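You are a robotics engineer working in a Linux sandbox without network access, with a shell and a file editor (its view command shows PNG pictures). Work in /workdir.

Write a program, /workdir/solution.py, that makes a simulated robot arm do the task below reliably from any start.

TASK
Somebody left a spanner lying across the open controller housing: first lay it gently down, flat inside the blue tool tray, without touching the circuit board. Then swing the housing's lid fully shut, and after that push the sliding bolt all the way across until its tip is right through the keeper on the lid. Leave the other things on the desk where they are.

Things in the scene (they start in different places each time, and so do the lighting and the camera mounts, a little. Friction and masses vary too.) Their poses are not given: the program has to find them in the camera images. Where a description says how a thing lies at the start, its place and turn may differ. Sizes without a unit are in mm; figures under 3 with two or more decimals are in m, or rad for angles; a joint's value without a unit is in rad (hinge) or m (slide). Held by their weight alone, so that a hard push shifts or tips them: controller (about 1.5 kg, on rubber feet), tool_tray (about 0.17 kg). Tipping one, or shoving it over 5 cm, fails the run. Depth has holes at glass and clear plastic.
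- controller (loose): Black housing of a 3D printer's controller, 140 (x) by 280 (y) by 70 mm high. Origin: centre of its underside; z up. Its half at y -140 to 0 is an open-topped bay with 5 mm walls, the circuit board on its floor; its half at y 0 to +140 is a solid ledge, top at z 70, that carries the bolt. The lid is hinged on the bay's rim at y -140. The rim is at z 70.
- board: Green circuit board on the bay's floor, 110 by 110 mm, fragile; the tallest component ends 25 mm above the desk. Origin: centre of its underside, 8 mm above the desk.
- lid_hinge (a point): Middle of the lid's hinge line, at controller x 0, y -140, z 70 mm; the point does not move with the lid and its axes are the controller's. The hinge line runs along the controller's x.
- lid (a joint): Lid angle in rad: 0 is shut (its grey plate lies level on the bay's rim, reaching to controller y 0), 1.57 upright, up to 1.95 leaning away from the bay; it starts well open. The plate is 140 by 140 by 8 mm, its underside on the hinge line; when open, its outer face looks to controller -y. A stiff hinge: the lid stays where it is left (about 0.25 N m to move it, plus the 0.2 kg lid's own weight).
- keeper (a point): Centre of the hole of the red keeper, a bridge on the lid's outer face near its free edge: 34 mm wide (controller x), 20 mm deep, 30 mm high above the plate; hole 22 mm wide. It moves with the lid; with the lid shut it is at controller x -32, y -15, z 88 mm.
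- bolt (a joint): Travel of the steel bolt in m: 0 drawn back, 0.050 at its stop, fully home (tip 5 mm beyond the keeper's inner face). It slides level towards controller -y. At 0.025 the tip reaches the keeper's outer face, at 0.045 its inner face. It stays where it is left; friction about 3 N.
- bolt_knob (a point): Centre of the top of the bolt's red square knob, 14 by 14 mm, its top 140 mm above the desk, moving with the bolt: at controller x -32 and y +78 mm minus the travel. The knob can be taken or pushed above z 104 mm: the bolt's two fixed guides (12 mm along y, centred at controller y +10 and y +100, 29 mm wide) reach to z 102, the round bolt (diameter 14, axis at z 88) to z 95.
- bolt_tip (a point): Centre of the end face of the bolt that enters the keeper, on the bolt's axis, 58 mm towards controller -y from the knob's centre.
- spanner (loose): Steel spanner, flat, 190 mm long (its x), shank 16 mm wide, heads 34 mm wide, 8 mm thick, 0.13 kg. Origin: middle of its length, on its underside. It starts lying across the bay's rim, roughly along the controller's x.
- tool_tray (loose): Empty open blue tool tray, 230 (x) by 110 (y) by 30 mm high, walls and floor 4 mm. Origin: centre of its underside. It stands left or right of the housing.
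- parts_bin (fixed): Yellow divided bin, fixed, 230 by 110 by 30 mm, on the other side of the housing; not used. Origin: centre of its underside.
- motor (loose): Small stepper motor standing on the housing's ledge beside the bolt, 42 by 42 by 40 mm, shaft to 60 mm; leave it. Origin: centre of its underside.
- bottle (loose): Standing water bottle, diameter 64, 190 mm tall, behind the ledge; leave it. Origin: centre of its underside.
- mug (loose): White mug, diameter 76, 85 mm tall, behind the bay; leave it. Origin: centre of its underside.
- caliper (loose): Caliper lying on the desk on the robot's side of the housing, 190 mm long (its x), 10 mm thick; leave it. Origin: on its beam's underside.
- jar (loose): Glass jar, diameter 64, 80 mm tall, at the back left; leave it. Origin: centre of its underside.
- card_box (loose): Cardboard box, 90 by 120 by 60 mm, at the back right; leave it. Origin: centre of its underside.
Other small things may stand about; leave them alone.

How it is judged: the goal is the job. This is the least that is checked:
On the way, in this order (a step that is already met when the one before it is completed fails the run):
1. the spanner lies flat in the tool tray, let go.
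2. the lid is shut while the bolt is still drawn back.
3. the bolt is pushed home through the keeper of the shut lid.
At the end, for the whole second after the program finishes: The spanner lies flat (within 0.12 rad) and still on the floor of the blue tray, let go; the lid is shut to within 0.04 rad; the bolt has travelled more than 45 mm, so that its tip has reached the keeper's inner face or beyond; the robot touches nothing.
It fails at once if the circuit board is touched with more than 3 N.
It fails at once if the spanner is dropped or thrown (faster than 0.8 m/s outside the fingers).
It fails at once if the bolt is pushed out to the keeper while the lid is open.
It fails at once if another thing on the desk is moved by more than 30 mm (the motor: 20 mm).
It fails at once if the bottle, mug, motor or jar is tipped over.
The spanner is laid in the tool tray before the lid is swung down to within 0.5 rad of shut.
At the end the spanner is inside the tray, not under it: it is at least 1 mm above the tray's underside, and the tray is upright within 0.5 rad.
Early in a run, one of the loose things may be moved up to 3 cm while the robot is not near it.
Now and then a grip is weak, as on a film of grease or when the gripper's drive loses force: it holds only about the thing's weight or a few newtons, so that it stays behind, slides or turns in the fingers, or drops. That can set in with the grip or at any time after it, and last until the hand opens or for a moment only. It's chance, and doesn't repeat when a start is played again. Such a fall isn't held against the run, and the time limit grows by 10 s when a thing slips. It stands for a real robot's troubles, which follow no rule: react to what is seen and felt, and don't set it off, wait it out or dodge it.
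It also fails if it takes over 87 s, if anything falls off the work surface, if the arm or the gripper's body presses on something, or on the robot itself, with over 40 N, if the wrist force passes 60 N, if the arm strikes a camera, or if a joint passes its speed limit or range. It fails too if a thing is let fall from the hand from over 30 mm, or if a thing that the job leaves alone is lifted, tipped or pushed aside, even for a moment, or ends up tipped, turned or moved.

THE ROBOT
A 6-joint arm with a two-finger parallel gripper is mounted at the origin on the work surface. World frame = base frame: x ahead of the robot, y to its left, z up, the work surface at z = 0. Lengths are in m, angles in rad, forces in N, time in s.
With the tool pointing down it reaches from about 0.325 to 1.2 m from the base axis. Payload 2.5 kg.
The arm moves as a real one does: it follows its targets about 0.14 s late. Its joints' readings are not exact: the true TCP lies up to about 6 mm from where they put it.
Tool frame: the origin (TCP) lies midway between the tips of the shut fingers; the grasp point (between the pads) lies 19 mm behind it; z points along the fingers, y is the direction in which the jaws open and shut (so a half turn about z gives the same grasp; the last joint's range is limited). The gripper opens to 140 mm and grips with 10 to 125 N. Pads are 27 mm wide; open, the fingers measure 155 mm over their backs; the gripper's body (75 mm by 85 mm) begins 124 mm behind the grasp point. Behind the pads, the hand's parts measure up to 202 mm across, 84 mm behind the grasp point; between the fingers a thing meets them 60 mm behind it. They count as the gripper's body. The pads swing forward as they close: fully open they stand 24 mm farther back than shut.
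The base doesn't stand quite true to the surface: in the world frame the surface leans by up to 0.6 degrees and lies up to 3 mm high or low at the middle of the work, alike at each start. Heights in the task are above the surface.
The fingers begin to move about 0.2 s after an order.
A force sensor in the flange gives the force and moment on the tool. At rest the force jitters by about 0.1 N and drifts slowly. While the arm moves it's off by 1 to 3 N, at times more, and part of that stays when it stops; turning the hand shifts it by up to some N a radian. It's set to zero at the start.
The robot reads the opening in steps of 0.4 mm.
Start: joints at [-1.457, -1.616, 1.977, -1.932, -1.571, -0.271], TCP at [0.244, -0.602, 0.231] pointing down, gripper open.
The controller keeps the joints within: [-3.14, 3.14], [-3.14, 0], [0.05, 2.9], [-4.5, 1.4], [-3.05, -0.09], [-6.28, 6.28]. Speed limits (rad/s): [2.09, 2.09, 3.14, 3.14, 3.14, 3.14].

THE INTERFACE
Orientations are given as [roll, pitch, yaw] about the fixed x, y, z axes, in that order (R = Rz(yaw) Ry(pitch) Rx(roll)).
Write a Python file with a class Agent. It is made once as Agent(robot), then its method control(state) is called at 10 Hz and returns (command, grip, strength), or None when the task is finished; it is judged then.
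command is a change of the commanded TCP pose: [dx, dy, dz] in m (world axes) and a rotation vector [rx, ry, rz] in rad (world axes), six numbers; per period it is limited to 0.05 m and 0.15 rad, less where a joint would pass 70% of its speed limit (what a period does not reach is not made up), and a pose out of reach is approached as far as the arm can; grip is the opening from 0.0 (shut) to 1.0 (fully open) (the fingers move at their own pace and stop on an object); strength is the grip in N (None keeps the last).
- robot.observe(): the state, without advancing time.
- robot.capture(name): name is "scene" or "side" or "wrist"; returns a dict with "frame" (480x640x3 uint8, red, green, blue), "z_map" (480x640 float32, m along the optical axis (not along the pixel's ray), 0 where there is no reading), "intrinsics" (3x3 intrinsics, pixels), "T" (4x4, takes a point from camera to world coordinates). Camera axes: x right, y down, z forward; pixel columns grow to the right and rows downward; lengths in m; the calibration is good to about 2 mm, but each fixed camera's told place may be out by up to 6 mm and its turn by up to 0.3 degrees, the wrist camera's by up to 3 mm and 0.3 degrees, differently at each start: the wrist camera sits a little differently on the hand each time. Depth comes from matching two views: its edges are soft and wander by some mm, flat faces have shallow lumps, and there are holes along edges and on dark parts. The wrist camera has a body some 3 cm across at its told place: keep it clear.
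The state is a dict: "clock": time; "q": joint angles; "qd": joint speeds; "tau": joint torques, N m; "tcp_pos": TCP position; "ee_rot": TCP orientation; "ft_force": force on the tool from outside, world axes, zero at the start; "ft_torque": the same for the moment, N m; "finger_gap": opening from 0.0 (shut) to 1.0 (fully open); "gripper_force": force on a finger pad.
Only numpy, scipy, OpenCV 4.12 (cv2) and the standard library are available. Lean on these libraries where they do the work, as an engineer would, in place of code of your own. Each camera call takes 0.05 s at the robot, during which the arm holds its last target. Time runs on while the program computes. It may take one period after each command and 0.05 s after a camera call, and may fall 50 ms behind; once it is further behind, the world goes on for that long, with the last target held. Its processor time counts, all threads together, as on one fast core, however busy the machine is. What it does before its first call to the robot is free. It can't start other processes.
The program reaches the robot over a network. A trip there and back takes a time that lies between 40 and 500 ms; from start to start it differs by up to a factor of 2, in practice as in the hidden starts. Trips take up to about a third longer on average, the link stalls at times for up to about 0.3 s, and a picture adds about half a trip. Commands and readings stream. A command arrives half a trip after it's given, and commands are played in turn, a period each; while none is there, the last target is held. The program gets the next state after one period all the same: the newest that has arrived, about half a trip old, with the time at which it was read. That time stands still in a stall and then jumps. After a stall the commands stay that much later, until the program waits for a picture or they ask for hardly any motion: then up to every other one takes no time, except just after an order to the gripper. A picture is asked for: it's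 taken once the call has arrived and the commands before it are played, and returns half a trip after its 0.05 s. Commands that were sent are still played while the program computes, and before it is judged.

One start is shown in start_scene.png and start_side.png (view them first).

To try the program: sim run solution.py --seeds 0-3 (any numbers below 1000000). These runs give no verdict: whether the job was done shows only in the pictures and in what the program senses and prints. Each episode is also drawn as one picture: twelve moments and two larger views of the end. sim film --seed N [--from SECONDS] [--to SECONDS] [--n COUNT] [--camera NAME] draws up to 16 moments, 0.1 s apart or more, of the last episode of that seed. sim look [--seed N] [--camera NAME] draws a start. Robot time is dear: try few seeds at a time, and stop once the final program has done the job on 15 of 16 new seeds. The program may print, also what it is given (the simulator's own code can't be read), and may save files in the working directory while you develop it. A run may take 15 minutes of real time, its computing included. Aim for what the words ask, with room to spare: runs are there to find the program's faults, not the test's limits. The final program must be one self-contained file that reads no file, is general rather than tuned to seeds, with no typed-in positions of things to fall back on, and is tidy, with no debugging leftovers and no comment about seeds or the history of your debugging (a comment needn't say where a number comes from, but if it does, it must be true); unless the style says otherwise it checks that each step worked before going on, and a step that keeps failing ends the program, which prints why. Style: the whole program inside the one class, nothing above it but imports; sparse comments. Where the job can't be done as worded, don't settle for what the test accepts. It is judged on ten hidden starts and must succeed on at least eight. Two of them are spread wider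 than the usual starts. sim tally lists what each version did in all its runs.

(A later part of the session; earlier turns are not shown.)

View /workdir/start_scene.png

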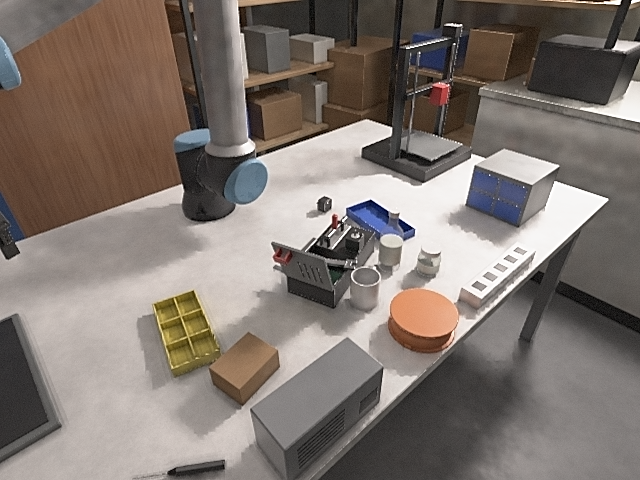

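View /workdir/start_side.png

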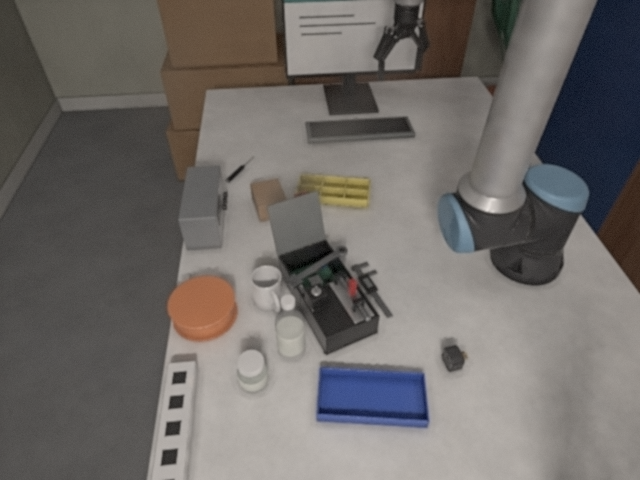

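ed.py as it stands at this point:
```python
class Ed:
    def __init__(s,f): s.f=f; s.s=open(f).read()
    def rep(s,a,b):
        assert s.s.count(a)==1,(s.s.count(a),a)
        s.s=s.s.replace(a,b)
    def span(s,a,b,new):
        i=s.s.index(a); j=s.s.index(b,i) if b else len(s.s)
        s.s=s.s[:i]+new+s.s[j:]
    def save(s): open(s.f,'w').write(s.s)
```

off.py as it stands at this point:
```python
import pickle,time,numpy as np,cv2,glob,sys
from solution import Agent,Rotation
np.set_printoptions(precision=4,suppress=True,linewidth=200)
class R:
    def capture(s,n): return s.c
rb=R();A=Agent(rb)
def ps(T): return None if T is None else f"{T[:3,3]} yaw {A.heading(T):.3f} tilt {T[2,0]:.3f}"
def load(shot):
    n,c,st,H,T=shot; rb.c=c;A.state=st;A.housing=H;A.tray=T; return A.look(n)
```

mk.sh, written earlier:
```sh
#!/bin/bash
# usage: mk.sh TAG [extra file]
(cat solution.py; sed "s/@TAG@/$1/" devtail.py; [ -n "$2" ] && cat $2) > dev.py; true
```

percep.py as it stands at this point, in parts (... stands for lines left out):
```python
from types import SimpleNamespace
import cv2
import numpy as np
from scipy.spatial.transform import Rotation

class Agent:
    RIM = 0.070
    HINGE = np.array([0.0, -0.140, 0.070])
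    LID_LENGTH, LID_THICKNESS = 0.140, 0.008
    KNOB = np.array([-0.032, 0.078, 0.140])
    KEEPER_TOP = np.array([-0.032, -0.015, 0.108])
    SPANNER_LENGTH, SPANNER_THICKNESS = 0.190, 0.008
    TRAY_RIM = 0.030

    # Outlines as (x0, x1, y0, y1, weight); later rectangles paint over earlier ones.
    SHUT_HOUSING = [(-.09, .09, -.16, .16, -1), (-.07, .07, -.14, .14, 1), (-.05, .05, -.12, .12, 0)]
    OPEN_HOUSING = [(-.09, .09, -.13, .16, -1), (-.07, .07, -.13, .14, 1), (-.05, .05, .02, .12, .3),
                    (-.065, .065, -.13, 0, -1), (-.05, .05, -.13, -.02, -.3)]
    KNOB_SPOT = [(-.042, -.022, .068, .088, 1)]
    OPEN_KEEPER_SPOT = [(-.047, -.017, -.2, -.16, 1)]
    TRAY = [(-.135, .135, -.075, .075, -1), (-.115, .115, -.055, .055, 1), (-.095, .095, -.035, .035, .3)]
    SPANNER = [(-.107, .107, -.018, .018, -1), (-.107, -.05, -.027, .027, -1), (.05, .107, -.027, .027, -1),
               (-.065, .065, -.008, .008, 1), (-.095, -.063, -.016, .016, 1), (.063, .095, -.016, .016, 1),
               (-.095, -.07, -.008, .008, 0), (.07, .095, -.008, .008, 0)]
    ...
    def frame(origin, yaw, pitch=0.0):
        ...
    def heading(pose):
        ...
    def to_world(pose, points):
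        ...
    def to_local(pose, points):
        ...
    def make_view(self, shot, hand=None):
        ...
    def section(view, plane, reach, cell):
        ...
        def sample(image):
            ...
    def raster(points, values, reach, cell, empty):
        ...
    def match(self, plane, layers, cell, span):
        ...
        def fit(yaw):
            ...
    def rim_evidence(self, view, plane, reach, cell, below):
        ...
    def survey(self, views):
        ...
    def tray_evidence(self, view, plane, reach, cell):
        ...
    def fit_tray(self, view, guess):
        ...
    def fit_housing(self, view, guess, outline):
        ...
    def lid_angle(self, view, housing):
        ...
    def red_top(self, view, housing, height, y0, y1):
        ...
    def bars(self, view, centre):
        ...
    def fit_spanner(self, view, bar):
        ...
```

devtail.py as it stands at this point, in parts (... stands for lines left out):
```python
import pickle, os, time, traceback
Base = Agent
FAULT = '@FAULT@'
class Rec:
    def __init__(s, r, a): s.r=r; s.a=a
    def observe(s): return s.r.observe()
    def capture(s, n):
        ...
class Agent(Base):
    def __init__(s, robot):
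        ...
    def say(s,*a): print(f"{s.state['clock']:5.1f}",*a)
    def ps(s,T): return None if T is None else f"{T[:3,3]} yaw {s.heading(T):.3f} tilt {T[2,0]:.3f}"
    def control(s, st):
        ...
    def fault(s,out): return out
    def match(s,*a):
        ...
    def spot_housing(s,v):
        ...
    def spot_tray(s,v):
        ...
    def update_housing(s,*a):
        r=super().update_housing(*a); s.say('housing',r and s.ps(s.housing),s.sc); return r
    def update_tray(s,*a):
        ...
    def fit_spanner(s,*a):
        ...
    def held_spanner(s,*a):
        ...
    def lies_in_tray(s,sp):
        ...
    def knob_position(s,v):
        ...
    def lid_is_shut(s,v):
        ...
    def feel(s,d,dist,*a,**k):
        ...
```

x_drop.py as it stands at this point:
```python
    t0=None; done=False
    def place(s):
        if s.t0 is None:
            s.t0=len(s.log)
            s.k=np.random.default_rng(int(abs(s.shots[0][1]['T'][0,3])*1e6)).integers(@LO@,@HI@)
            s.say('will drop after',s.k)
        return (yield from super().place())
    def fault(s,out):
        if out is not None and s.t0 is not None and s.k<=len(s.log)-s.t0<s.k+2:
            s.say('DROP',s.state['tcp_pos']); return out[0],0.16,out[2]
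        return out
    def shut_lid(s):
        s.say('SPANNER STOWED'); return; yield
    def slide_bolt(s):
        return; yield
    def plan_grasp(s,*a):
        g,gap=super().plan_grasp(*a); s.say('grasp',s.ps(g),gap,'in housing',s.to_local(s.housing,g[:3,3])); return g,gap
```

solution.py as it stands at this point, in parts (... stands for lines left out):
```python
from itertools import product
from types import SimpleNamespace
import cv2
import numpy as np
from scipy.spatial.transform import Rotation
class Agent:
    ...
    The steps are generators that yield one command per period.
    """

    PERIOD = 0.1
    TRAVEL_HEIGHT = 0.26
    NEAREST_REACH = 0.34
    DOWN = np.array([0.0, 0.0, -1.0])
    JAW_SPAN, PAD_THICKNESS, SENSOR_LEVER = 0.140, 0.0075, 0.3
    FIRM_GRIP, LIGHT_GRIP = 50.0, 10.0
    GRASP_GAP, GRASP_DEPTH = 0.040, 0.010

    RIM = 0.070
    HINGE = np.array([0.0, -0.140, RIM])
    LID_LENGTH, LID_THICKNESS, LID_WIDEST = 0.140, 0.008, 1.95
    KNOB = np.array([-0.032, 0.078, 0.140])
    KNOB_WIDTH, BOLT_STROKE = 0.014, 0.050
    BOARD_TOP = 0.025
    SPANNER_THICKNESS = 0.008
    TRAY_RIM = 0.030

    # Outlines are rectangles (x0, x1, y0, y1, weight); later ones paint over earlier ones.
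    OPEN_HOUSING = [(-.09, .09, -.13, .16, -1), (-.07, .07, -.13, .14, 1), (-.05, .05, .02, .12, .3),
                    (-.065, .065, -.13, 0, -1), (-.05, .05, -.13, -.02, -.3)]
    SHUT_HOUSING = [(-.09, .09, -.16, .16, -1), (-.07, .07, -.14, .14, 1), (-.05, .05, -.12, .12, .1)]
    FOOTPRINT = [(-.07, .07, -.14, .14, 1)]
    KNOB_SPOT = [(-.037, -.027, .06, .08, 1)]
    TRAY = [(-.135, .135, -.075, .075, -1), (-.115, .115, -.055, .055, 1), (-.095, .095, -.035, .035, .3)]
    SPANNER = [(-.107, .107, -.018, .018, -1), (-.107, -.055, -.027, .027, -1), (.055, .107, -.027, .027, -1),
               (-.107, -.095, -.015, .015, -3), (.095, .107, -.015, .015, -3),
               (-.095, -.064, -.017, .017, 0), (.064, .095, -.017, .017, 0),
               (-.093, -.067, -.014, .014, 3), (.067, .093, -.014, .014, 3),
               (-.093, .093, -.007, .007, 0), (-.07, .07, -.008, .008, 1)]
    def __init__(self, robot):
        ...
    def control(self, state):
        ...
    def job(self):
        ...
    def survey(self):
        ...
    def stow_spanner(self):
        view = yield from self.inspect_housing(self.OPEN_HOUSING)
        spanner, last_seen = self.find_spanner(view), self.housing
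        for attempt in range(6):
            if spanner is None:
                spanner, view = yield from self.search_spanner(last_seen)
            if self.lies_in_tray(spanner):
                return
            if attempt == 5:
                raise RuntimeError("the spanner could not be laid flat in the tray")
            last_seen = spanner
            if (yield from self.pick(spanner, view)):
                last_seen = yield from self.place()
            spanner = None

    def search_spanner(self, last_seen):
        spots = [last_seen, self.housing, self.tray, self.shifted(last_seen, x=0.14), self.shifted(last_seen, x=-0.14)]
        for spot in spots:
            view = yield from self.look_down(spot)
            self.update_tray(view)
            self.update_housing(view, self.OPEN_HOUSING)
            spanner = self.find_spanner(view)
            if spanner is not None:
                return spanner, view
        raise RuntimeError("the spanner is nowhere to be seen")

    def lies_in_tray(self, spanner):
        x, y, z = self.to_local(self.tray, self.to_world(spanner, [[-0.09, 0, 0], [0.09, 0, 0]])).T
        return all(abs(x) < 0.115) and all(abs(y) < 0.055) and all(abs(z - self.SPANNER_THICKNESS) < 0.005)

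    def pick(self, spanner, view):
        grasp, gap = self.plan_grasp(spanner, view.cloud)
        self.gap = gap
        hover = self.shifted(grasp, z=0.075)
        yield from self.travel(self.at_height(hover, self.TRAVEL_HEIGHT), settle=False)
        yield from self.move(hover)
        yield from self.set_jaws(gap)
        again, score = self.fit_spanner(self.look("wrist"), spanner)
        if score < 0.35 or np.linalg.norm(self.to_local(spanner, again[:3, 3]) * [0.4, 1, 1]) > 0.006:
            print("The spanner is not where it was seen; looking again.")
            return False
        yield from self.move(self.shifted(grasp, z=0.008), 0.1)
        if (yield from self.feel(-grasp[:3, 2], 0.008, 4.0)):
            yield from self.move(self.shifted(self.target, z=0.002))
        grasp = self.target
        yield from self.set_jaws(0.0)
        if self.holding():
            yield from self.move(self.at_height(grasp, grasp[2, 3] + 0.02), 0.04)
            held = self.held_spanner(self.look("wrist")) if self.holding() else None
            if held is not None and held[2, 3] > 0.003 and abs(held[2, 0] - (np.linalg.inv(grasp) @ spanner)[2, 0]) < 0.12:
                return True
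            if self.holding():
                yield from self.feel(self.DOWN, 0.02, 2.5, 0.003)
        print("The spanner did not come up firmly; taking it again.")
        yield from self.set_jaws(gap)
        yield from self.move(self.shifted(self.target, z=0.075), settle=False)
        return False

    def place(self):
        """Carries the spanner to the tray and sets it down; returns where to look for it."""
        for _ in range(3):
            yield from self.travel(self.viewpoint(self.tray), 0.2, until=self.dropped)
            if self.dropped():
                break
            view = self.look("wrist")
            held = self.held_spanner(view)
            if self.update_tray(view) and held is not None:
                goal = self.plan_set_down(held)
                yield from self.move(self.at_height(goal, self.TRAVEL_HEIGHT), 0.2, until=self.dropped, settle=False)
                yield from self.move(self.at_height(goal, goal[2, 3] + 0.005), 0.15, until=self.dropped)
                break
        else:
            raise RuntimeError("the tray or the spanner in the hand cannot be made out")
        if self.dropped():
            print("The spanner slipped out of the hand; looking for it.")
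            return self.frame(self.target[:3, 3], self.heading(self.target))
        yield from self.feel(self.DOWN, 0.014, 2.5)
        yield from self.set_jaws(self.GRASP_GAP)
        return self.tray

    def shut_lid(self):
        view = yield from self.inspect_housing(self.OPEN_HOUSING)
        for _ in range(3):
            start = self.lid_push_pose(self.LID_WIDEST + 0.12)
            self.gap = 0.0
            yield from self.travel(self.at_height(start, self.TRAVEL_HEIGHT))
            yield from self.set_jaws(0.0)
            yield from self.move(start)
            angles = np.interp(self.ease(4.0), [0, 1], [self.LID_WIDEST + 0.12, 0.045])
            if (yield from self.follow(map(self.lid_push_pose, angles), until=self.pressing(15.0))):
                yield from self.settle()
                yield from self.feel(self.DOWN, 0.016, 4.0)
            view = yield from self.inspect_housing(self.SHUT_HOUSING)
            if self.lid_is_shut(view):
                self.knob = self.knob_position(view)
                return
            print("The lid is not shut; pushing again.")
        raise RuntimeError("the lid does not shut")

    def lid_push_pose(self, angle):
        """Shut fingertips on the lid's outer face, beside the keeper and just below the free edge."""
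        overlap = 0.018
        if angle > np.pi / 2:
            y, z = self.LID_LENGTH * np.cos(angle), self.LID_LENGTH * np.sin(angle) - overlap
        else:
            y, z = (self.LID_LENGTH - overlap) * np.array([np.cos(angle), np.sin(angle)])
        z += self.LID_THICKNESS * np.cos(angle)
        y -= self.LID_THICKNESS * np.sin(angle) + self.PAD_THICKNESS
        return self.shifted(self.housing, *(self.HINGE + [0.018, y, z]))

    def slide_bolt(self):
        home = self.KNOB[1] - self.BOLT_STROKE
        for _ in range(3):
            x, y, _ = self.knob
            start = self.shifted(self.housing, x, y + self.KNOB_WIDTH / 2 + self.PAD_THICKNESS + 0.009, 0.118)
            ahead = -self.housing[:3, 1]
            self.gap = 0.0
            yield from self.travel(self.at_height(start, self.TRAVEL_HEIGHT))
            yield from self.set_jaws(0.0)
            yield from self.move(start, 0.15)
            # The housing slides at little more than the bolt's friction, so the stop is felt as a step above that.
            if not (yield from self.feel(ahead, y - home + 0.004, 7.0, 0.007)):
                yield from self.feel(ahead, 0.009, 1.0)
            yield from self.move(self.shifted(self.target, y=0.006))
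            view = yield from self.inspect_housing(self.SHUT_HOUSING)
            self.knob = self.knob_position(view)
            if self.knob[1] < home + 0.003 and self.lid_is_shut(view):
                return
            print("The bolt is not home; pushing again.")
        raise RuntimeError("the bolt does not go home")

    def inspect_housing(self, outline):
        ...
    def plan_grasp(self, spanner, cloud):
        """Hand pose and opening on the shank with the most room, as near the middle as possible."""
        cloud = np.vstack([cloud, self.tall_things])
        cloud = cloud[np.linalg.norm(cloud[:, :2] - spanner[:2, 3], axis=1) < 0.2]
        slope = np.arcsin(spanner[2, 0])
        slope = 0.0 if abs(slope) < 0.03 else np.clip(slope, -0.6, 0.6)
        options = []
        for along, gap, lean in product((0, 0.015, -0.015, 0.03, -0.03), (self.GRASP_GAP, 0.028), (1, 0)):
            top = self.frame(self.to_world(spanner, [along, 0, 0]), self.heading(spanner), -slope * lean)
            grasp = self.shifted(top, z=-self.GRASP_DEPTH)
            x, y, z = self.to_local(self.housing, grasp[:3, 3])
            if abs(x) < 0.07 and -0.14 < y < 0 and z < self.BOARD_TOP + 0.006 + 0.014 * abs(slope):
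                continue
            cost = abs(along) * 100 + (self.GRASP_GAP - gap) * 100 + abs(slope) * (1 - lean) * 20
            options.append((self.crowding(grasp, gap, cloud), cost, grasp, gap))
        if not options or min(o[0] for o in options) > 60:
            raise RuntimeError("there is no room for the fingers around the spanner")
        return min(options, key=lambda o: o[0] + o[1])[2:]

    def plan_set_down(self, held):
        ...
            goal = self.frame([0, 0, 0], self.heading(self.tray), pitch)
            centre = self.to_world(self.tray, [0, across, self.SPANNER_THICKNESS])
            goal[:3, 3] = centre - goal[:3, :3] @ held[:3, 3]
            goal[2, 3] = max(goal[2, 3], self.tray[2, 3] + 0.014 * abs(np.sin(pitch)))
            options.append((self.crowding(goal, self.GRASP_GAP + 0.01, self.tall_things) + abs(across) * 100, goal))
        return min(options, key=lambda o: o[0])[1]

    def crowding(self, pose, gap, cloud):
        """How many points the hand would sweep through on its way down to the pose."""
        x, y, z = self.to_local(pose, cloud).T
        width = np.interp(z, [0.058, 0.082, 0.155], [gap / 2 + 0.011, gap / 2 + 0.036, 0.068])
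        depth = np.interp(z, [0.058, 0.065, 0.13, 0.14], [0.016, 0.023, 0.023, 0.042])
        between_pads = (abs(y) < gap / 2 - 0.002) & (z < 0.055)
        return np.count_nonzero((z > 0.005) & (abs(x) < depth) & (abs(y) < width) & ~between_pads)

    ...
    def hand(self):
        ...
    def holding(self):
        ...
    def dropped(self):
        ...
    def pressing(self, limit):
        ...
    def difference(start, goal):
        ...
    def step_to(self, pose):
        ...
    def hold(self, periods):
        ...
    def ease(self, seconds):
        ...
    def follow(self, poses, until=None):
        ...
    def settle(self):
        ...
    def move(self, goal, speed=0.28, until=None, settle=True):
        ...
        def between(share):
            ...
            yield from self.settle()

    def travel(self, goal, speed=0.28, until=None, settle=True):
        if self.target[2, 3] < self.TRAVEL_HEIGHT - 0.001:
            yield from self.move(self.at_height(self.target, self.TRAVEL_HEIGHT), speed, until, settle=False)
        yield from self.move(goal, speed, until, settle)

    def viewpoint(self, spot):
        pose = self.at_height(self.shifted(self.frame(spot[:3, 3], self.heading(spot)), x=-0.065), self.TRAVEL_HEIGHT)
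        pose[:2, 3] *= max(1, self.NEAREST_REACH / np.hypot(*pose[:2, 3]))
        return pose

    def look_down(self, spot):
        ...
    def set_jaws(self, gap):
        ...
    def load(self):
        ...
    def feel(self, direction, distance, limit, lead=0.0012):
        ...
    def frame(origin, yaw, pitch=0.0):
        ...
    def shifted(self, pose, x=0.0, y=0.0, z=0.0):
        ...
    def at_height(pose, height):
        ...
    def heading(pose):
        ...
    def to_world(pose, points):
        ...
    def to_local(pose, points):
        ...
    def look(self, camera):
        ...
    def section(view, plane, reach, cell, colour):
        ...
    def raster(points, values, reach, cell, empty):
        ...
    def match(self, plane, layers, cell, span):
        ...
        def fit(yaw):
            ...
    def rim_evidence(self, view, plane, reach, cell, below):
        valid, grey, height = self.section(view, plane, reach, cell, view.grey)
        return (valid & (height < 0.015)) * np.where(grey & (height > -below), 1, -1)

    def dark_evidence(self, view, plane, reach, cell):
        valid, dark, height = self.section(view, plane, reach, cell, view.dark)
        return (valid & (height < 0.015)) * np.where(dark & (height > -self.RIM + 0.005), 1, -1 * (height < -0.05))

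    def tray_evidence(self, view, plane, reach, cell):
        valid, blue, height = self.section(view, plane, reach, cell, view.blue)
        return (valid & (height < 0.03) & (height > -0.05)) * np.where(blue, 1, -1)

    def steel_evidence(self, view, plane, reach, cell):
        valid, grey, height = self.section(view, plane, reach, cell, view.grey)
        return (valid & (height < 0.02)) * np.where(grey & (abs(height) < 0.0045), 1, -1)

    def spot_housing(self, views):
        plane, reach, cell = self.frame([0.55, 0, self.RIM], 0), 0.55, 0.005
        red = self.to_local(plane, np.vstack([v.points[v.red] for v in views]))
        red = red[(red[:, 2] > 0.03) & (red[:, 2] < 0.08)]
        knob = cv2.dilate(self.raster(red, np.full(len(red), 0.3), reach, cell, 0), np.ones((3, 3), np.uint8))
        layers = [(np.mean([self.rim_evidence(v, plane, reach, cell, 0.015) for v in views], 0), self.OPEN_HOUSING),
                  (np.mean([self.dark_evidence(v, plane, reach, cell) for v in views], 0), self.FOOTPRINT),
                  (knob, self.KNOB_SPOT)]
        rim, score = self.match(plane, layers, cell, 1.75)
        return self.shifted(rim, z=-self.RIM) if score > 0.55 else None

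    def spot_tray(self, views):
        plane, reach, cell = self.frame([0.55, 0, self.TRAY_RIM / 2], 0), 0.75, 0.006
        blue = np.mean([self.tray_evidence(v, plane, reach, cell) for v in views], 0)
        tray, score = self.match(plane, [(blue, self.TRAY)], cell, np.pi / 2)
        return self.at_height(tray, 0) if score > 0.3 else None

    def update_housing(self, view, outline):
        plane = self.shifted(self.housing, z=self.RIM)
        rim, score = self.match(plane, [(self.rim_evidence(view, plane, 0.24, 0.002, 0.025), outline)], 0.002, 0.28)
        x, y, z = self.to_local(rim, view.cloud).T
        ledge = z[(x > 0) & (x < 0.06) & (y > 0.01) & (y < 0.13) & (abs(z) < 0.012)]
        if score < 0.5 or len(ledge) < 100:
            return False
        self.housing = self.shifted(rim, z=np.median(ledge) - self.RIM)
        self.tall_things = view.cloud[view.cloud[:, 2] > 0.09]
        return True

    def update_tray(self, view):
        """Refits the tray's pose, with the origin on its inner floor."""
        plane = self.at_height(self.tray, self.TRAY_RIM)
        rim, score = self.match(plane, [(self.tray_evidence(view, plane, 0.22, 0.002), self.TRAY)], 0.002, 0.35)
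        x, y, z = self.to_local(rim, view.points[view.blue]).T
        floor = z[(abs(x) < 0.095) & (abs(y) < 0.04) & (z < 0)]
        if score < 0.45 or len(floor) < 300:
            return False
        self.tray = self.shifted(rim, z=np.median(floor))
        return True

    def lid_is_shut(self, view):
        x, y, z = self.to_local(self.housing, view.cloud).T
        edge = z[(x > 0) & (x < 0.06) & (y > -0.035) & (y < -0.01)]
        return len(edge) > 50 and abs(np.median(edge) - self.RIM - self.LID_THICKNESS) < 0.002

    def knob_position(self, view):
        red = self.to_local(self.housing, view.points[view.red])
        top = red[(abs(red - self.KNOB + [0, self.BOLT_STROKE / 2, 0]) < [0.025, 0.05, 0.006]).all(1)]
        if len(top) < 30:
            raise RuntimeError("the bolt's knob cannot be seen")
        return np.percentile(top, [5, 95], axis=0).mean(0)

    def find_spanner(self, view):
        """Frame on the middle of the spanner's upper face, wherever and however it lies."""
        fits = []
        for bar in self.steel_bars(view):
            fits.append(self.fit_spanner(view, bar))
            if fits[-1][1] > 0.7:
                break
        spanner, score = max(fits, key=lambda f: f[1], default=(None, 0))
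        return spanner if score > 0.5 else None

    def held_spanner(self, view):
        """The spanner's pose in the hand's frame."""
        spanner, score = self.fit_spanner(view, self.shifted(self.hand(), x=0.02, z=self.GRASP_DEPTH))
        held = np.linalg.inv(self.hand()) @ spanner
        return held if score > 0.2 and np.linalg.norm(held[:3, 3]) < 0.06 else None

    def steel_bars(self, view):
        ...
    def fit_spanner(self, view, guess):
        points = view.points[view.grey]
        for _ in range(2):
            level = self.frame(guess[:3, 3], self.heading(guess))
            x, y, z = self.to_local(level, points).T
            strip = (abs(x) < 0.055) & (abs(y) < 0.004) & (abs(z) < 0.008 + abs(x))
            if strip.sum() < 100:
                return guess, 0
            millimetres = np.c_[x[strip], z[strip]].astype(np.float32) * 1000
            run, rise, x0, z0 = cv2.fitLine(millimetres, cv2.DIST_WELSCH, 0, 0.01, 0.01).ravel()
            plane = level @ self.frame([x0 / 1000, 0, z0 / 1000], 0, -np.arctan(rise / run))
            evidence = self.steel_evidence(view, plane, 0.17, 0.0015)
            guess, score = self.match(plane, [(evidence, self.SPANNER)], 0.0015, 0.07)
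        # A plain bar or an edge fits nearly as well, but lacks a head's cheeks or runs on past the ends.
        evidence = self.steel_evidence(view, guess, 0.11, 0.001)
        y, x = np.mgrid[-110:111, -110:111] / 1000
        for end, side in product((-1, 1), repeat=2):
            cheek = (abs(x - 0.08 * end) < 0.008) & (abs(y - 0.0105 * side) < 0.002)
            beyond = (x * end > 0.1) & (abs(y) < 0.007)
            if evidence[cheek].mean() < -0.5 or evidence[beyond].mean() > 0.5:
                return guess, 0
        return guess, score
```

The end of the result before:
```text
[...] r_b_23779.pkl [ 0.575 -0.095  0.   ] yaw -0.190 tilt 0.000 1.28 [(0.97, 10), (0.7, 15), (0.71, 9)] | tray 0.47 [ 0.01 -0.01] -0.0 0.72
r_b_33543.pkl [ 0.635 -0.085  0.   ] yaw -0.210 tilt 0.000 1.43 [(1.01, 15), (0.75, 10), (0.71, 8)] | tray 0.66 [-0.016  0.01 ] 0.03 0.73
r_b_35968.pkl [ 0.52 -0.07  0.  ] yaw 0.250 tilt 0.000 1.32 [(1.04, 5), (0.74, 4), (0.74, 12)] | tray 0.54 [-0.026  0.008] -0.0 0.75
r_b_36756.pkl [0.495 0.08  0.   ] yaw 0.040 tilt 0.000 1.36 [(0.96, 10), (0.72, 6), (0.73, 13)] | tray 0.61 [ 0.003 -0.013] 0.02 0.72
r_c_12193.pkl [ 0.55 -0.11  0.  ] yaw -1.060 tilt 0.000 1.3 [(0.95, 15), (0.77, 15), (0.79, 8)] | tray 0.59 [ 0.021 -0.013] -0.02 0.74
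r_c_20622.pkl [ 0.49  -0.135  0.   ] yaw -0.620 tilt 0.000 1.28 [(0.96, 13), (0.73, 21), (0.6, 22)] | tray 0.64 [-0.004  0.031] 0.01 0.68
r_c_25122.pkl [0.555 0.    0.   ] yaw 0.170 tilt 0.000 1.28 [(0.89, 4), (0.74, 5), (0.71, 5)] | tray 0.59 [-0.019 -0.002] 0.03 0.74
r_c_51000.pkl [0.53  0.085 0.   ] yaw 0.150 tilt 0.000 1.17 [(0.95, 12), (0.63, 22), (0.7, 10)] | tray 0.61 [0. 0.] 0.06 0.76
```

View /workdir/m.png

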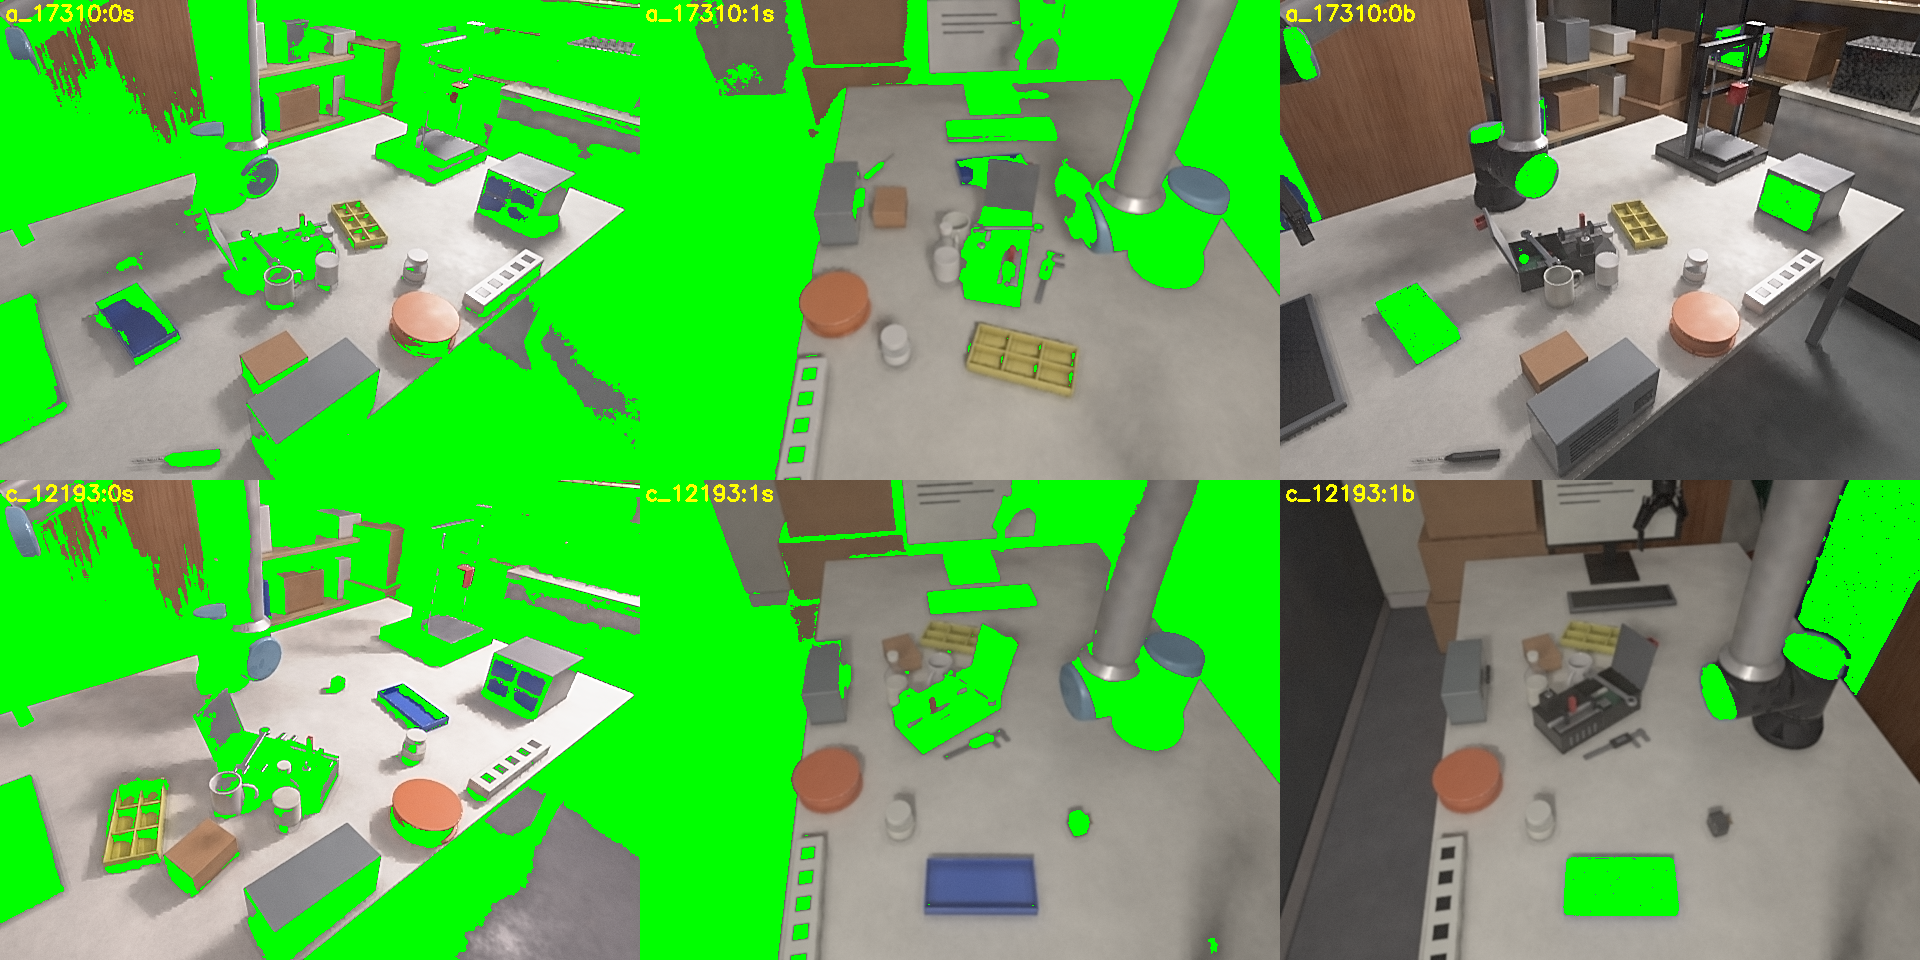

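```bash
cd /workdir; python3 - <<'E'
from ed import Ed
e=Ed('solution.py')
e.span("    def spot_tray(","    def update_housing",'''    def spot_tray(self, views):
        plane, reach, cell = self.frame([0.55, 0, 0], 0), 0.75, 0.006
        blue = self.to_local(plane, np.vstack([v.points[v.blue] for v in views]))
        blue = blue[abs(blue[:, 2] - self.TRAY_RIM / 2) < self.TRAY_RIM]
        evidence = self.raster(blue, np.ones(len(blue)), reach, cell, -1)
        tray, score = self.match(plane, [(evidence, self.TRAY)], cell, np.pi / 2)
        return tray if score > 0.3 else None

''')
e.span("    def tray_evidence(","    def steel_evidence","")
e.rep("return self.shifted(rim, z=-self.RIM) if score > 0.55 else None","return self.shifted(rim, z=-self.RIM) if score > 0.8 else None")
e.span("    def update_housing","    def lid_is_shut",'''    def update_housing(self, view, outline):
        """Refits the housing's pose and the knob's place on it."""
        plane = self.shifted(self.housing, z=self.RIM)
        rim, score = self.match(plane, [(self.rim_evidence(view, plane, 0.24, 0.002, 0.025), outline)], 0.002, 0.28)
        x, y, z = self.to_local(rim, view.cloud).T
        ledge = z[(x > 0) & (x < 0.06) & (y > 0.01) & (y < 0.13) & (abs(z) < 0.012)]
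        if score < 0.5 or len(ledge) < 100:
            return False
        housing = self.shifted(rim, z=np.median(ledge) - self.RIM)
        red = self.to_local(housing, view.points[view.red])
        knob = red[(abs(red - self.KNOB + [0, self.BOLT_STROKE / 2, 0]) < [0.015, 0.045, 0.006]).all(1)]
        if len(knob) < 30:
            return False
        self.housing, self.knob = housing, np.percentile(knob, [5, 95], axis=0).mean(0)
        self.tall_things = view.cloud[view.cloud[:, 2] > 0.09]
        return True

    def update_tray(self, view, least_score):
        """Refits the tray's pose, with the origin on its inner floor."""
        plane = self.at_height(self.tray, self.TRAY_RIM)
        valid, blue, height = self.section(view, plane, 0.22, 0.002, view.blue)
        evidence = (valid & (height < 0.03)) * np.where(blue, 1, -1)
        rim, score = self.match(plane, [(evidence, self.TRAY)], 0.002, 0.35)
        x, y, z = self.to_local(rim, view.points[view.blue]).T
        floor = z[(abs(x) < 0.095) & (abs(y) < 0.04) & (z < 0)]
        if score < least_score or len(floor) < 300:
            return False
        self.tray = self.shifted(rim, z=np.median(floor))
        return True

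''')
e.span("    def knob_position","    def find_spanner","")
e.rep("                self.knob = self.knob_position(view)\n                return","                return")
e.rep("            self.knob = self.knob_position(view)\n            if self.knob","            if self.knob")
e.rep("        view = yield from self.inspect_housing(self.OPEN_HOUSING)\n        for _ in range(3):","        yield from self.inspect_housing(self.OPEN_HOUSING)\n        for _ in range(3):")
e.rep("self.update_tray(view)\n            self.update_housing","self.update_tray(view, 0.7)\n            self.update_housing")
e.span("    def pick(self","    def shut_lid",'''    def pick(self, spanner, view):
        """Takes the spanner by its shank; True if it hangs firmly just above where it lay."""
        cloud = np.vstack([view.cloud, self.tall_things])
        cloud = cloud[np.linalg.norm(cloud[:, :2] - spanner[:2, 3], axis=1) < 0.2]
        grasp, gap = self.plan_grasp(spanner, cloud)
        if grasp is None:
            yield from self.drag_clear(spanner, cloud)
            return False
        yield from self.reach_down(self.shifted(grasp, z=0.075), gap)
        again, score = self.fit_spanner(self.look("wrist"), spanner)
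        if score < 0.3 or np.linalg.norm(self.to_local(spanner, again[:3, 3]) * [0.4, 1, 1]) > 0.006:
            print("The spanner is not where it was seen; looking again.")
            return False
        creep = next((d for d in (0, 0.012) if not self.crowding(self.shifted(grasp, z=d - 0.01), gap, cloud)), 0.03)
        yield from self.move(self.shifted(grasp, z=creep), 0.1)
        if creep and (yield from self.feel(-grasp[:3, 2], creep, 3.0, 0.0018)):
            yield from self.move(self.shifted(self.target, z=0.002))
        grasp = self.target
        self.strength = self.FIRM_GRIP
        yield from self.set_jaws(0.0)
        if self.holding():
            yield from self.move(self.at_height(grasp, grasp[2, 3] + 0.02), 0.04)
            if self.holds_firmly(np.linalg.inv(grasp) @ again):
                return True
            if self.holding():
                yield from self.feel(self.DOWN, 0.02, 2.0, 0.003)
        print("The spanner did not come up firmly; taking it again.")
        yield from self.set_jaws(gap)
        yield from self.move(self.shifted(self.target, z=0.075), settle=False)
        return False

    def holds_firmly(self, expected):
        held = self.held_spanner(self.look("wrist"))
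        if held is None or self.dropped() or self.state["gripper_force"] < 0.7 * self.strength:
            return False
        slip = np.linalg.inv(expected) @ held
        return slip[2, 3] > -0.004 and abs(slip[2, 0]) < 0.15

    def drag_clear(self, spanner, cloud):
        """Draws a spanner that lies along a wall out into the open, under the shut fingertips."""
        top = self.frame(spanner[:3, 3], self.heading(spanner))
        x, y, z = self.to_local(top, cloud).T
        sides = [s for s in (1, -1) if np.sum((abs(x) < 0.1) & (abs(s * y - 0.038) < 0.016) & (z > -0.005)) < 25]
        if not sides or top[2, 3] > 0.02 or self.crowding(self.shifted(top, z=0.005), 0.0, cloud) > 25:
            raise RuntimeError("there is no room for the fingers around the spanner")
        print("The spanner lies against something; drawing it clear.")
        yield from self.reach_down(self.shifted(top, y=0.003 * sides[0], z=0.04), 0.0)
        yield from self.move(self.shifted(self.target, z=-0.034), 0.06)
        if (yield from self.feel(self.DOWN, 0.012, 6.0)):
            yield from self.move(self.shifted(self.target, y=0.025 * sides[0]), 0.025, self.pressing(25.0), False)
            yield from self.hold(3)

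    def place(self):
        """Carries the spanner to the tray and sets it down; returns where to look for it."""
        yield from self.travel(self.at_height(self.tray, self.TRAVEL_HEIGHT), 0.2, self.dropped)
        if self.holding():
            view = self.look("wrist")
            if not self.update_tray(view, 0.35):
                yield from self.move(self.viewpoint(self.tray), 0.2)
                view = self.look("wrist")
                if not self.update_tray(view, 0.35):
                    raise RuntimeError("the wrist camera does not show the tray")
            goal, sag = self.plan_set_down(self.held_spanner(view))
            yield from self.move(self.at_height(goal, self.TRAVEL_HEIGHT), 0.2, self.dropped, settle=False)
            yield from self.move(self.at_height(goal, goal[2, 3] + sag + 0.005), 0.15, self.dropped)
            if self.holding():
                # In a light grip, a spanner that hangs askew turns flat as its low end meets the floor.
                self.strength = self.LIGHT_GRIP if sag > 0.003 else self.FIRM_GRIP
                yield from self.feel(self.DOWN, sag + 0.014, 2.5 + 30 * sag, 0.0012 + sag / 40)
                yield from self.set_jaws(self.GRASP_GAP)
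                return self.tray
        print("The spanner slipped out of the hand; looking for it.")
        return self.frame(self.state["tcp_pos"], self.heading(self.target))

''')
e.rep('''            self.gap = 0.0
            yield from self.travel(self.at_height(start, self.TRAVEL_HEIGHT))
            yield from self.set_jaws(0.0)
            yield from self.move(start)
''','''            yield from self.reach_down(start, 0.0)
''')
e.rep('''            self.gap = 0.0
            yield from self.travel(self.at_height(start, self.TRAVEL_HEIGHT))
            yield from self.set_jaws(0.0)
            yield from self.move(start, 0.15)
''','''            yield from self.reach_down(start, 0.0)
''')
e.rep('''    def viewpoint(self''','''    def reach_down(self, goal, gap):
        self.gap = gap
        yield from self.travel(self.at_height(goal, self.TRAVEL_HEIGHT), settle=False)
        yield from self.set_jaws(gap)
        yield from self.move(goal, 0.18)

    def viewpoint(self''')
e.span('''        cloud = np.vstack([cloud, self.tall_things])
        cloud = cloud[np.linalg.norm(cloud[:, :2] - spanner[:2, 3], axis=1) < 0.2]
        slope''',"        slope = np.arcsin","")
e.rep("(0, 0.015, -0.015, 0.03, -0.03), (self.GRASP_GAP, 0.028)","np.arange(-3, 4) * 0.015, (self.GRASP_GAP, 0.028)")
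e.span("            options.append((self.crowding(grasp","    def crowding",'''            crowding = self.crowding(grasp, gap, cloud)
            if crowding < 25:
                options.append((crowding + cost, grasp, gap))
        return min(options, key=lambda o: o[0])[1:] if options else (None, None)

    def plan_set_down(self, held):
        """Hand pose that lays the held spanner level on the tray's floor, and how far an end may still hang down."""
        if held is None:
            return self.tray, self.SPANNER_LENGTH / 2
        slope = np.arcsin(held[2, 0])
        pitch = 0.0 if abs(slope) < 0.02 else np.clip(slope, -0.5, 0.5)
        options = []
        for across in (0, 0.01, -0.01, 0.02, -0.02):
            goal = self.frame([0, 0, 0], self.heading(self.tray), pitch)
            goal[:3, 3] = self.to_world(self.tray, [0, across, self.SPANNER_THICKNESS]) - goal[:3, :3] @ held[:3, 3]
            goal[2, 3] = max(goal[2, 3], self.tray[2, 3] + self.PAD_WIDTH / 2 * abs(np.sin(pitch)))
            options.append((self.crowding(goal, self.GRASP_GAP + 0.01, self.tall_things) + abs(across) * 100, goal))
        return min(options, key=lambda o: o[0])[1], self.SPANNER_LENGTH / 2 * abs(np.sin(slope - pitch))

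''')
e.rep("self.BOARD_TOP + 0.006 + 0.014 * abs(slope)","self.BOARD_TOP + 0.006 + self.PAD_WIDTH / 2 * abs(slope)")
e.rep("    JAW_SPAN, PAD_THICKNESS, SENSOR_LEVER = 0.140, 0.0075, 0.3","    JAW_SPAN, PAD_WIDTH, PAD_THICKNESS, SENSOR_LEVER = 0.140, 0.027, 0.0075, 0.3")
e.rep("    SPANNER_THICKNESS = 0.008","    SPANNER_LENGTH, SPANNER_THICKNESS = 0.190, 0.008")
e.rep("(abs(z) < 0.008 + abs(x))","(abs(z) < 0.008 + 1.5 * abs(x))")
e.rep("self.shifted(self.hand(), x=0.02, z=self.GRASP_DEPTH)","self.shifted(self.hand(), x=0.01, z=self.GRASP_DEPTH)")
e.rep("if score > 0.2 and np.linalg.norm(held[:3, 3]) < 0.06","if score > 0.15 and np.linalg.norm(held[:3, 3]) < 0.07")
e.save()
e=Ed('devtail.py')
e.rep("r and s.ps(s.housing),s.sc)","r and s.ps(s.housing),s.sc,'knob',s.knob)")
e.span("    def knob_position","    def lid_is_shut","")
e.save()
e=Ed('x_drop.py'); e.rep("s.to_local(s.housing,g[:3,3]))","g is not None and s.to_local(s.housing,g[:3,3]))"); e.save()
E
cat > t7.py <<'E'
from off import *
for f in sorted(glob.glob('data/r_*')):
    d=pickle.load(open(f,'rb')); vs=[load(s) for s in d['shots'][:2]]
    m=Agent.match;sc=[]
    def mm(*a): r=m(A,*a); sc.append(round(r[1],2)); return r
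    A.match=mm; T=A.spot_tray(vs); Tf=d['shots'][-1][4]
    print(f,(T[:2,3]-Tf[:2,3]).round(3),round(A.heading(T)-A.heading(Tf),2),sc)
E
python3 t7.py
sed 's/@LO@/3/;s/@HI@/32/' x_drop.py > x.py; ./mk.sh d x.py; sim run dev.py --seeds 8-11
```

```text
data/r_a_17310.pkl [0.    0.018] 0.03 [0.58]
data/r_a_20478.pkl [-0.011  0.021] 0.03 [0.54]
data/r_b_11940.pkl [0.022 0.013] 0.04 [0.62]
data/r_b_19045.pkl [-0.02   0.007] -0.0 [0.71]
data/r_b_23779.pkl [ 0.034 -0.01 ] -0.0 [0.71]
data/r_b_33543.pkl [-0.016 -0.008] 0.04 [0.57]
data/r_b_35968.pkl [-0.014  0.014] -0.0 [0.64]
data/r_b_36756.pkl [-0.027 -0.007] -0.05 [0.53]
data/r_c_12193.pkl [ 0.015 -0.037] -0.01 [0.53]
data/r_c_20622.pkl [0.002 0.013] 0.11 [0.56]
data/r_c_25122.pkl [-0.019 -0.008] 0.03 [0.56]
data/r_c_51000.pkl [ 0.    -0.012] 0.06 [0.64]
seed 8: ran (23.79 s, 3.6 s of it while the program computed)
  peaks (forces smoothed over 0.04 s; joint_speed as a share of its limit): {'wrist_N': 5.9, 'joint_speed': 0.44}
  printed:
      0.0 spot housing [0.53  0.085 0.   ] yaw 0.150 tilt 0.000 1.17
      0.0 spot tray [0.406 0.318 0.   ] yaw -0.001 tilt 0.000 0.64
      4.4 housing [ 0.5238  0.0861 -0.0031] yaw 0.150 tilt 0.000 0.72 knob [-0.0312  0.068   0.138 ]
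      4.4   sp [0.528  0.0255 0.0752] yaw 0.010 tilt -0.001 0.73
      4.4 in tray False [ 0.1223 -0.2924  0.0752] yaw 0.011 tilt -0.001
      4.4 grasp [0.528  0.0255 0.0652] yaw 0.010 tilt 0.000 0.04 in housing [-0.0048 -0.0605  0.0683]
      6.6   sp [0.5283 0.027  0.0761] yaw 0.010 tilt 0.002 0.65
      9.4   sp [0.5291 0.0241 0.0965] yaw 0.040 tilt -0.008 0.45
      9.4 held [ 0.0011 -0.0015  0.0116] yaw 0.030 tilt -0.008 gap 13.0 F 50.3
      9.4 will drop after 18
     11.4 DROP [0.5057 0.0793 0.2599]
     11.5 DROP [0.4971 0.1004 0.2598]
    The spanner slipped out of the hand; looking for it.
     13.6 tray [ 0.418   0.34   -0.0014] yaw 0.039 tilt 0.000 0.86
     13.6 housing False 0.36 knob [-0.0312  0.068   0.138 ]
     15.7 tray False 0.56
     15.7 housing [ 0.5238  0.0861 -0.0033] yaw 0.150 tilt 0.000 0.82 knob [-0.032   0.0677  0.1379]
     17.9 tray [ 0.42    0.3401 -0.0013] yaw 0.039 tilt 0.000 0.88
     17.9 housing False 0.36 knob [-0.032   0.0677  0.1379]
     19.8 tray [ 0.4199  0.3421 -0.0006] yaw 0.039 tilt 0.000 0.97
     19.8 housing [ 0.5195  0.0875 -0.0023] yaw 0.150 tilt 0.000 0.66 knob [-0.0313  0.0667  0.1382]
     19.8   sp [ 0.3981 -0.0031  0.0022] yaw -1.532 tilt -0.103 0.32
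     21.9 tray False 0.41
     21.9 housing False 0.24 knob [-0.0313  0.0667  0.1382]
    Stopped: the spanner is nowhere to be seen
     21.9 data/r_d_51000.pkl
seed 9: ran (42.84 s, 2.08 s of it while the program computed)
  peaks (forces smoothed over 0.04 s; joint_speed as a share of its limit): {'wrist_N': 16.05, 'joint_speed': 0.39}
  printed:
      0.0 spot housing [0.555 0.    0.   ] yaw 0.170 tilt 0.000 1.28
      0.0 spot tray [0.472 0.372 0.   ] yaw 0.109 tilt 0.000 0.56
      4.1 housing [ 0.5495 -0.0152  0.0005] yaw 0.140 tilt 0.000 0.7 knob [-0.0321  0.0701  0.138 ]
      4.1   sp [ 0.5577 -0.0807  0.0783] yaw 0.216 tilt 0.009 0.74
      4.1 in tray False [ 0.0359 -0.4594  0.0783] yaw 0.106 tilt 0.009
      4.1 grasp [ 0.5577 -0.0807  0.0683] yaw 0.216 tilt 0.000 0.04 in housing [-0.001  -0.0661  0.0678]
      6.3   sp [ 0.5604 -0.0801  0.0785] yaw 0.216 tilt 0.004 0.7
      9.4   sp [ 0.561  -0.0831  0.0982] yaw 0.236 tilt 0.000 0.47
      9.4 held [ 0.0027 -0.003   0.0103] yaw 0.020 tilt 0.000 gap 13.8 F 32.9
     12.3 feel True 19.8 of 20.0 F 5.2
    The spanner did not come up firmly; taking it again.
     15.0 tray False 0.17
     15.0 housing [ 0.5498 -0.0171  0.0007] yaw 0.140 tilt 0.000 0.7 knob [-0.0312  0.0722  0.1381]
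     15.0   sp [ 0.5595 -0.0826  0.0784] yaw 0.216 tilt 0.004 0.75
     15.0 in tray False [ 0.0374 -0.4615  0.0784] yaw 0.106 tilt 0.004
     15.0 grasp [ 0.5595 -0.0826  0.0684] yaw 0.216 tilt 0.000 0.04 in housing [ 0.0005 -0.0662  0.0677]
     17.3   sp [ 0.5609 -0.0823  0.0786] yaw 0.216 tilt 0.003 0.7
     20.2   sp [ 0.562  -0.0852  0.0979] yaw 0.236 tilt 0.007 0.46
     20.2 held [ 0.0019 -0.003   0.01  ] yaw 0.020 tilt 0.007 gap 12.6 F 50.1
     20.2 will drop after 8
     21.3 DROP [ 0.5595 -0.0827  0.1769]
     21.4 DROP [ 0.5598 -0.0828  0.2021]
    The spanner slipped out of the hand; looking for it.
     23.5 tray False 0.17
     23.5 housing [ 0.5498 -0.0171  0.0005] yaw 0.140 tilt 0.000 0.71 knob [-0.0316  0.0723  0.1376]
     23.5   sp [ 0.5646 -0.0924  0.0783] yaw 0.206 tilt 0.006 0.76
     23.5 in tray False [ 0.0414 -0.4717  0.0783] yaw 0.096 tilt 0.006
     23.5 grasp [ 0.5646 -0.0924  0.0683] yaw 0.206 tilt 0.000 0.04 in housing [ 0.0042 -0.0766  0.0678]
     25.9   sp [ 0.566  -0.0906  0.0786] yaw 0.206 tilt 0.002 0.73
     28.9   sp [ 0.5668 -0.095   0.0979] yaw 0.226 tilt 0.009 0.46
     28.9 held [ 0.0017 -0.003   0.01  ] yaw 0.020 tilt 0.009 gap 12.6 F 50.0
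     32.8 tray [0.4892 0.3799 0.0032] yaw 0.069 tilt 0.000 0.63
     32.8   sp [0.4739 0.3689 0.2696] yaw 0.129 tilt 0.010 0.46
     32.8 held [ 0.0016 -0.003   0.0097] yaw 0.020 tilt 0.010 gap 12.6 F 50.0
     38.5 feel True 7.6 of 14.9 F 11.7
     41.0 tray [0.4894 0.3779 0.0029] yaw 0.069 tilt 0.000 0.87
     41.0 housing False 0.27 knob [-0.0316  0.0723  0.1376]
     41.0   sp [0.4883 0.3796 0.0105] yaw 0.079 tilt -0.001 0.92
     41.0 in tray True [-0.001   0.0018  0.0077] yaw 0.009 tilt -0.001
     41.0 SPANNER STOWED
    Done: spanner in the tray, lid shut, bolt home.
     41.0 data/r_d_25122.pkl
seed 10: ran (30.45 s, 1.76 s of it while the program computed)
  peaks (forces smoothed over 0.04 s; joint_speed as a share of its limit): {'wrist_N': 15.8, 'joint_speed': 0.34}
  printed:
      0.0 spot housing [ 0.49  -0.135  0.   ] yaw -0.620 tilt 0.000 1.28
      0.0 spot tray [0.586 0.27  0.   ] yaw -0.051 tilt 0.000 0.56
      3.7 housing [ 0.4914 -0.1434 -0.0036] yaw -0.600 tilt 0.000 0.7 knob [-0.0316  0.0666  0.1382]
      3.7   sp [ 0.4486 -0.2059  0.0732] yaw -0.747 tilt 0.002 0.82
      3.7 in tray False [-0.113  -0.4823  0.0732] yaw -0.696 tilt 0.002
      3.7 grasp [ 0.4486 -0.2059  0.0632] yaw -0.747 tilt 0.000 0.04 in housing [ 0.     -0.0758  0.0668]
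      6.0   sp [ 0.45   -0.2071  0.0742] yaw -0.747 tilt 0.001 0.69
      9.1   sp [ 0.45   -0.2072  0.0943] yaw -0.727 tilt -0.010 0.46
      9.1 held [0.0019 0.     0.0116] yaw 0.020 tilt -0.009 gap 13.0 F 50.2
      9.1 will drop after 14
     10.7 DROP [ 0.451  -0.1978  0.2598]
     10.8 DROP [ 0.4536 -0.1889  0.2599]
    The spanner slipped out of the hand; looking for it.
     12.7 tray False 0.4
     12.7 housing [ 0.4925 -0.1417 -0.0042] yaw -0.600 tilt 0.000 0.63 knob [-0.0326  0.0639  0.1377]
     12.7   sp [ 0.4274 -0.1934  0.0562] yaw -0.504 tilt -0.377 0.79
     12.7 in tray False [-0.1349 -0.4708  0.0562] yaw -0.453 tilt -0.377
     12.7 grasp [ 0.4241 -0.1915  0.0469] yaw -0.504 tilt -0.377 0.04 in housing [-0.0284 -0.0798  0.0511]
     15.2   sp [ 0.432  -0.1942  0.058 ] yaw -0.504 tilt -0.386 0.59
     18.1   sp [ 0.4317 -0.196   0.0773] yaw -0.460 tilt -0.385 0.38
     18.1 held [ 0.0043 -0.0003  0.0133] yaw 0.040 tilt -0.009 gap 13.0 F 51.0
     22.1 tray [ 0.5834  0.2581 -0.0004] yaw -0.161 tilt 0.000 0.5
     22.1   sp [0.5886 0.2697 0.2732] yaw -0.031 tilt -0.015 0.46
     22.1 held [ 0.0028 -0.      0.0134] yaw 0.020 tilt -0.015 gap 13.0 F 51.0
     26.2 feel True 3.5 of 15.4 F 15.4
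     28.6 tray [ 0.5811  0.2565 -0.0006] yaw -0.161 tilt 0.000 0.87
     28.6 housing False 0.29 knob [-0.0326  0.0639  0.1377]
     28.6   sp [0.5838 0.2579 0.0072] yaw -0.157 tilt 0.003 0.92
     28.6 in tray True [0.0024 0.0018 0.0077] yaw 0.004 tilt 0.003
     28.6 SPANNER STOWED
    Done: spanner in the tray, lid shut, bolt home.
     28.6 data/r_d_20622.pkl
seed 11: stopped at 25.04 s: the force at the wrist passed 60 N (25.04 s, 2.06 s of it while the program computed)
  peaks (forces smoothed over 0.04 s; joint_speed as a share of its limit): {'wrist_N': 61.43, 'joint_speed': 0.38}
  printed:
      0.0 spot housing [ 0.55 -0.11  0.  ] yaw -1.060 tilt 0.000 1.3
      0.0 spot tray [0.544 0.384 0.   ] yaw -0.161 tilt 0.000 0.53
      3.8 housing [ 0.5376 -0.1124 -0.001 ] yaw -1.060 tilt 0.000 0.71 knob [-0.0324  0.0741  0.1381]
      3.8   sp [ 0.4695 -0.1423  0.077 ] yaw -0.942 tilt -0.000 0.72
      3.8 in tray False [ 0.0108 -0.5315  0.077 ] yaw -0.782 tilt -0.000
      3.8 grasp [ 0.4695 -0.1423  0.067 ] yaw -0.942 tilt 0.000 0.04 in housing [-0.0071 -0.074   0.068 ]
      6.1   sp [ 0.4715 -0.145   0.0766] yaw -0.942 tilt -0.003 0.69
      9.1   sp [ 0.4696 -0.1476  0.0959] yaw -0.922 tilt -0.002 0.47
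      9.1 held [ 0.0043 -0.003   0.0093] yaw 0.020 tilt -0.002 gap 12.6 F 50.2
      9.1 will drop after 9
     10.2 DROP [ 0.47   -0.1426  0.2211]
     10.2 DROP [ 0.4699 -0.1426  0.2388]
    The spanner slipped out of the hand; looking for it.
     12.2 tray False 0.09
     12.2 housing [ 0.5358 -0.1134 -0.0015] yaw -1.050 tilt 0.000 0.55 knob [-0.0315  0.0756  0.1379]
     12.2   sp [ 0.4634 -0.1365  0.0765] yaw -0.932 tilt 0.000 0.65
     12.2 in tray False [ 0.0038 -0.5267  0.0765] yaw -0.772 tilt 0.000
     12.2 grasp [ 0.4634 -0.1365  0.0665] yaw -0.932 tilt 0.000 0.04 in housing [-0.0159 -0.0743  0.068 ]
     15.2   sp [ 0.4651 -0.1363  0.0765] yaw -0.932 tilt -0.001 0.76
     18.1   sp [ 0.462  -0.1396  0.0959] yaw -0.912 tilt -0.003 0.47
     18.1 held [ 0.0016 -0.003   0.0098] yaw 0.020 tilt -0.003 gap 12.6 F 50.3
     22.4 tray [0.5616 0.4176 0.0021] yaw -0.161 tilt 0.000 0.53
     22.4   sp [0.5459 0.3804 0.2694] yaw -0.131 tilt -0.003 0.47
     22.4 held [ 0.0025 -0.003   0.0096] yaw 0.030 tilt -0.003 gap 12.6 F 50.2
seed 8 drawn, picture: /workdir/pics/film_22_8.png
seed 9 drawn, picture: /workdir/pics/film_22_9.png
seed 10 drawn, picture: /workdir/pics/film_22_10.png
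seed 11 drawn, picture: /workdir/pics/film_22_11.png
4 run
```

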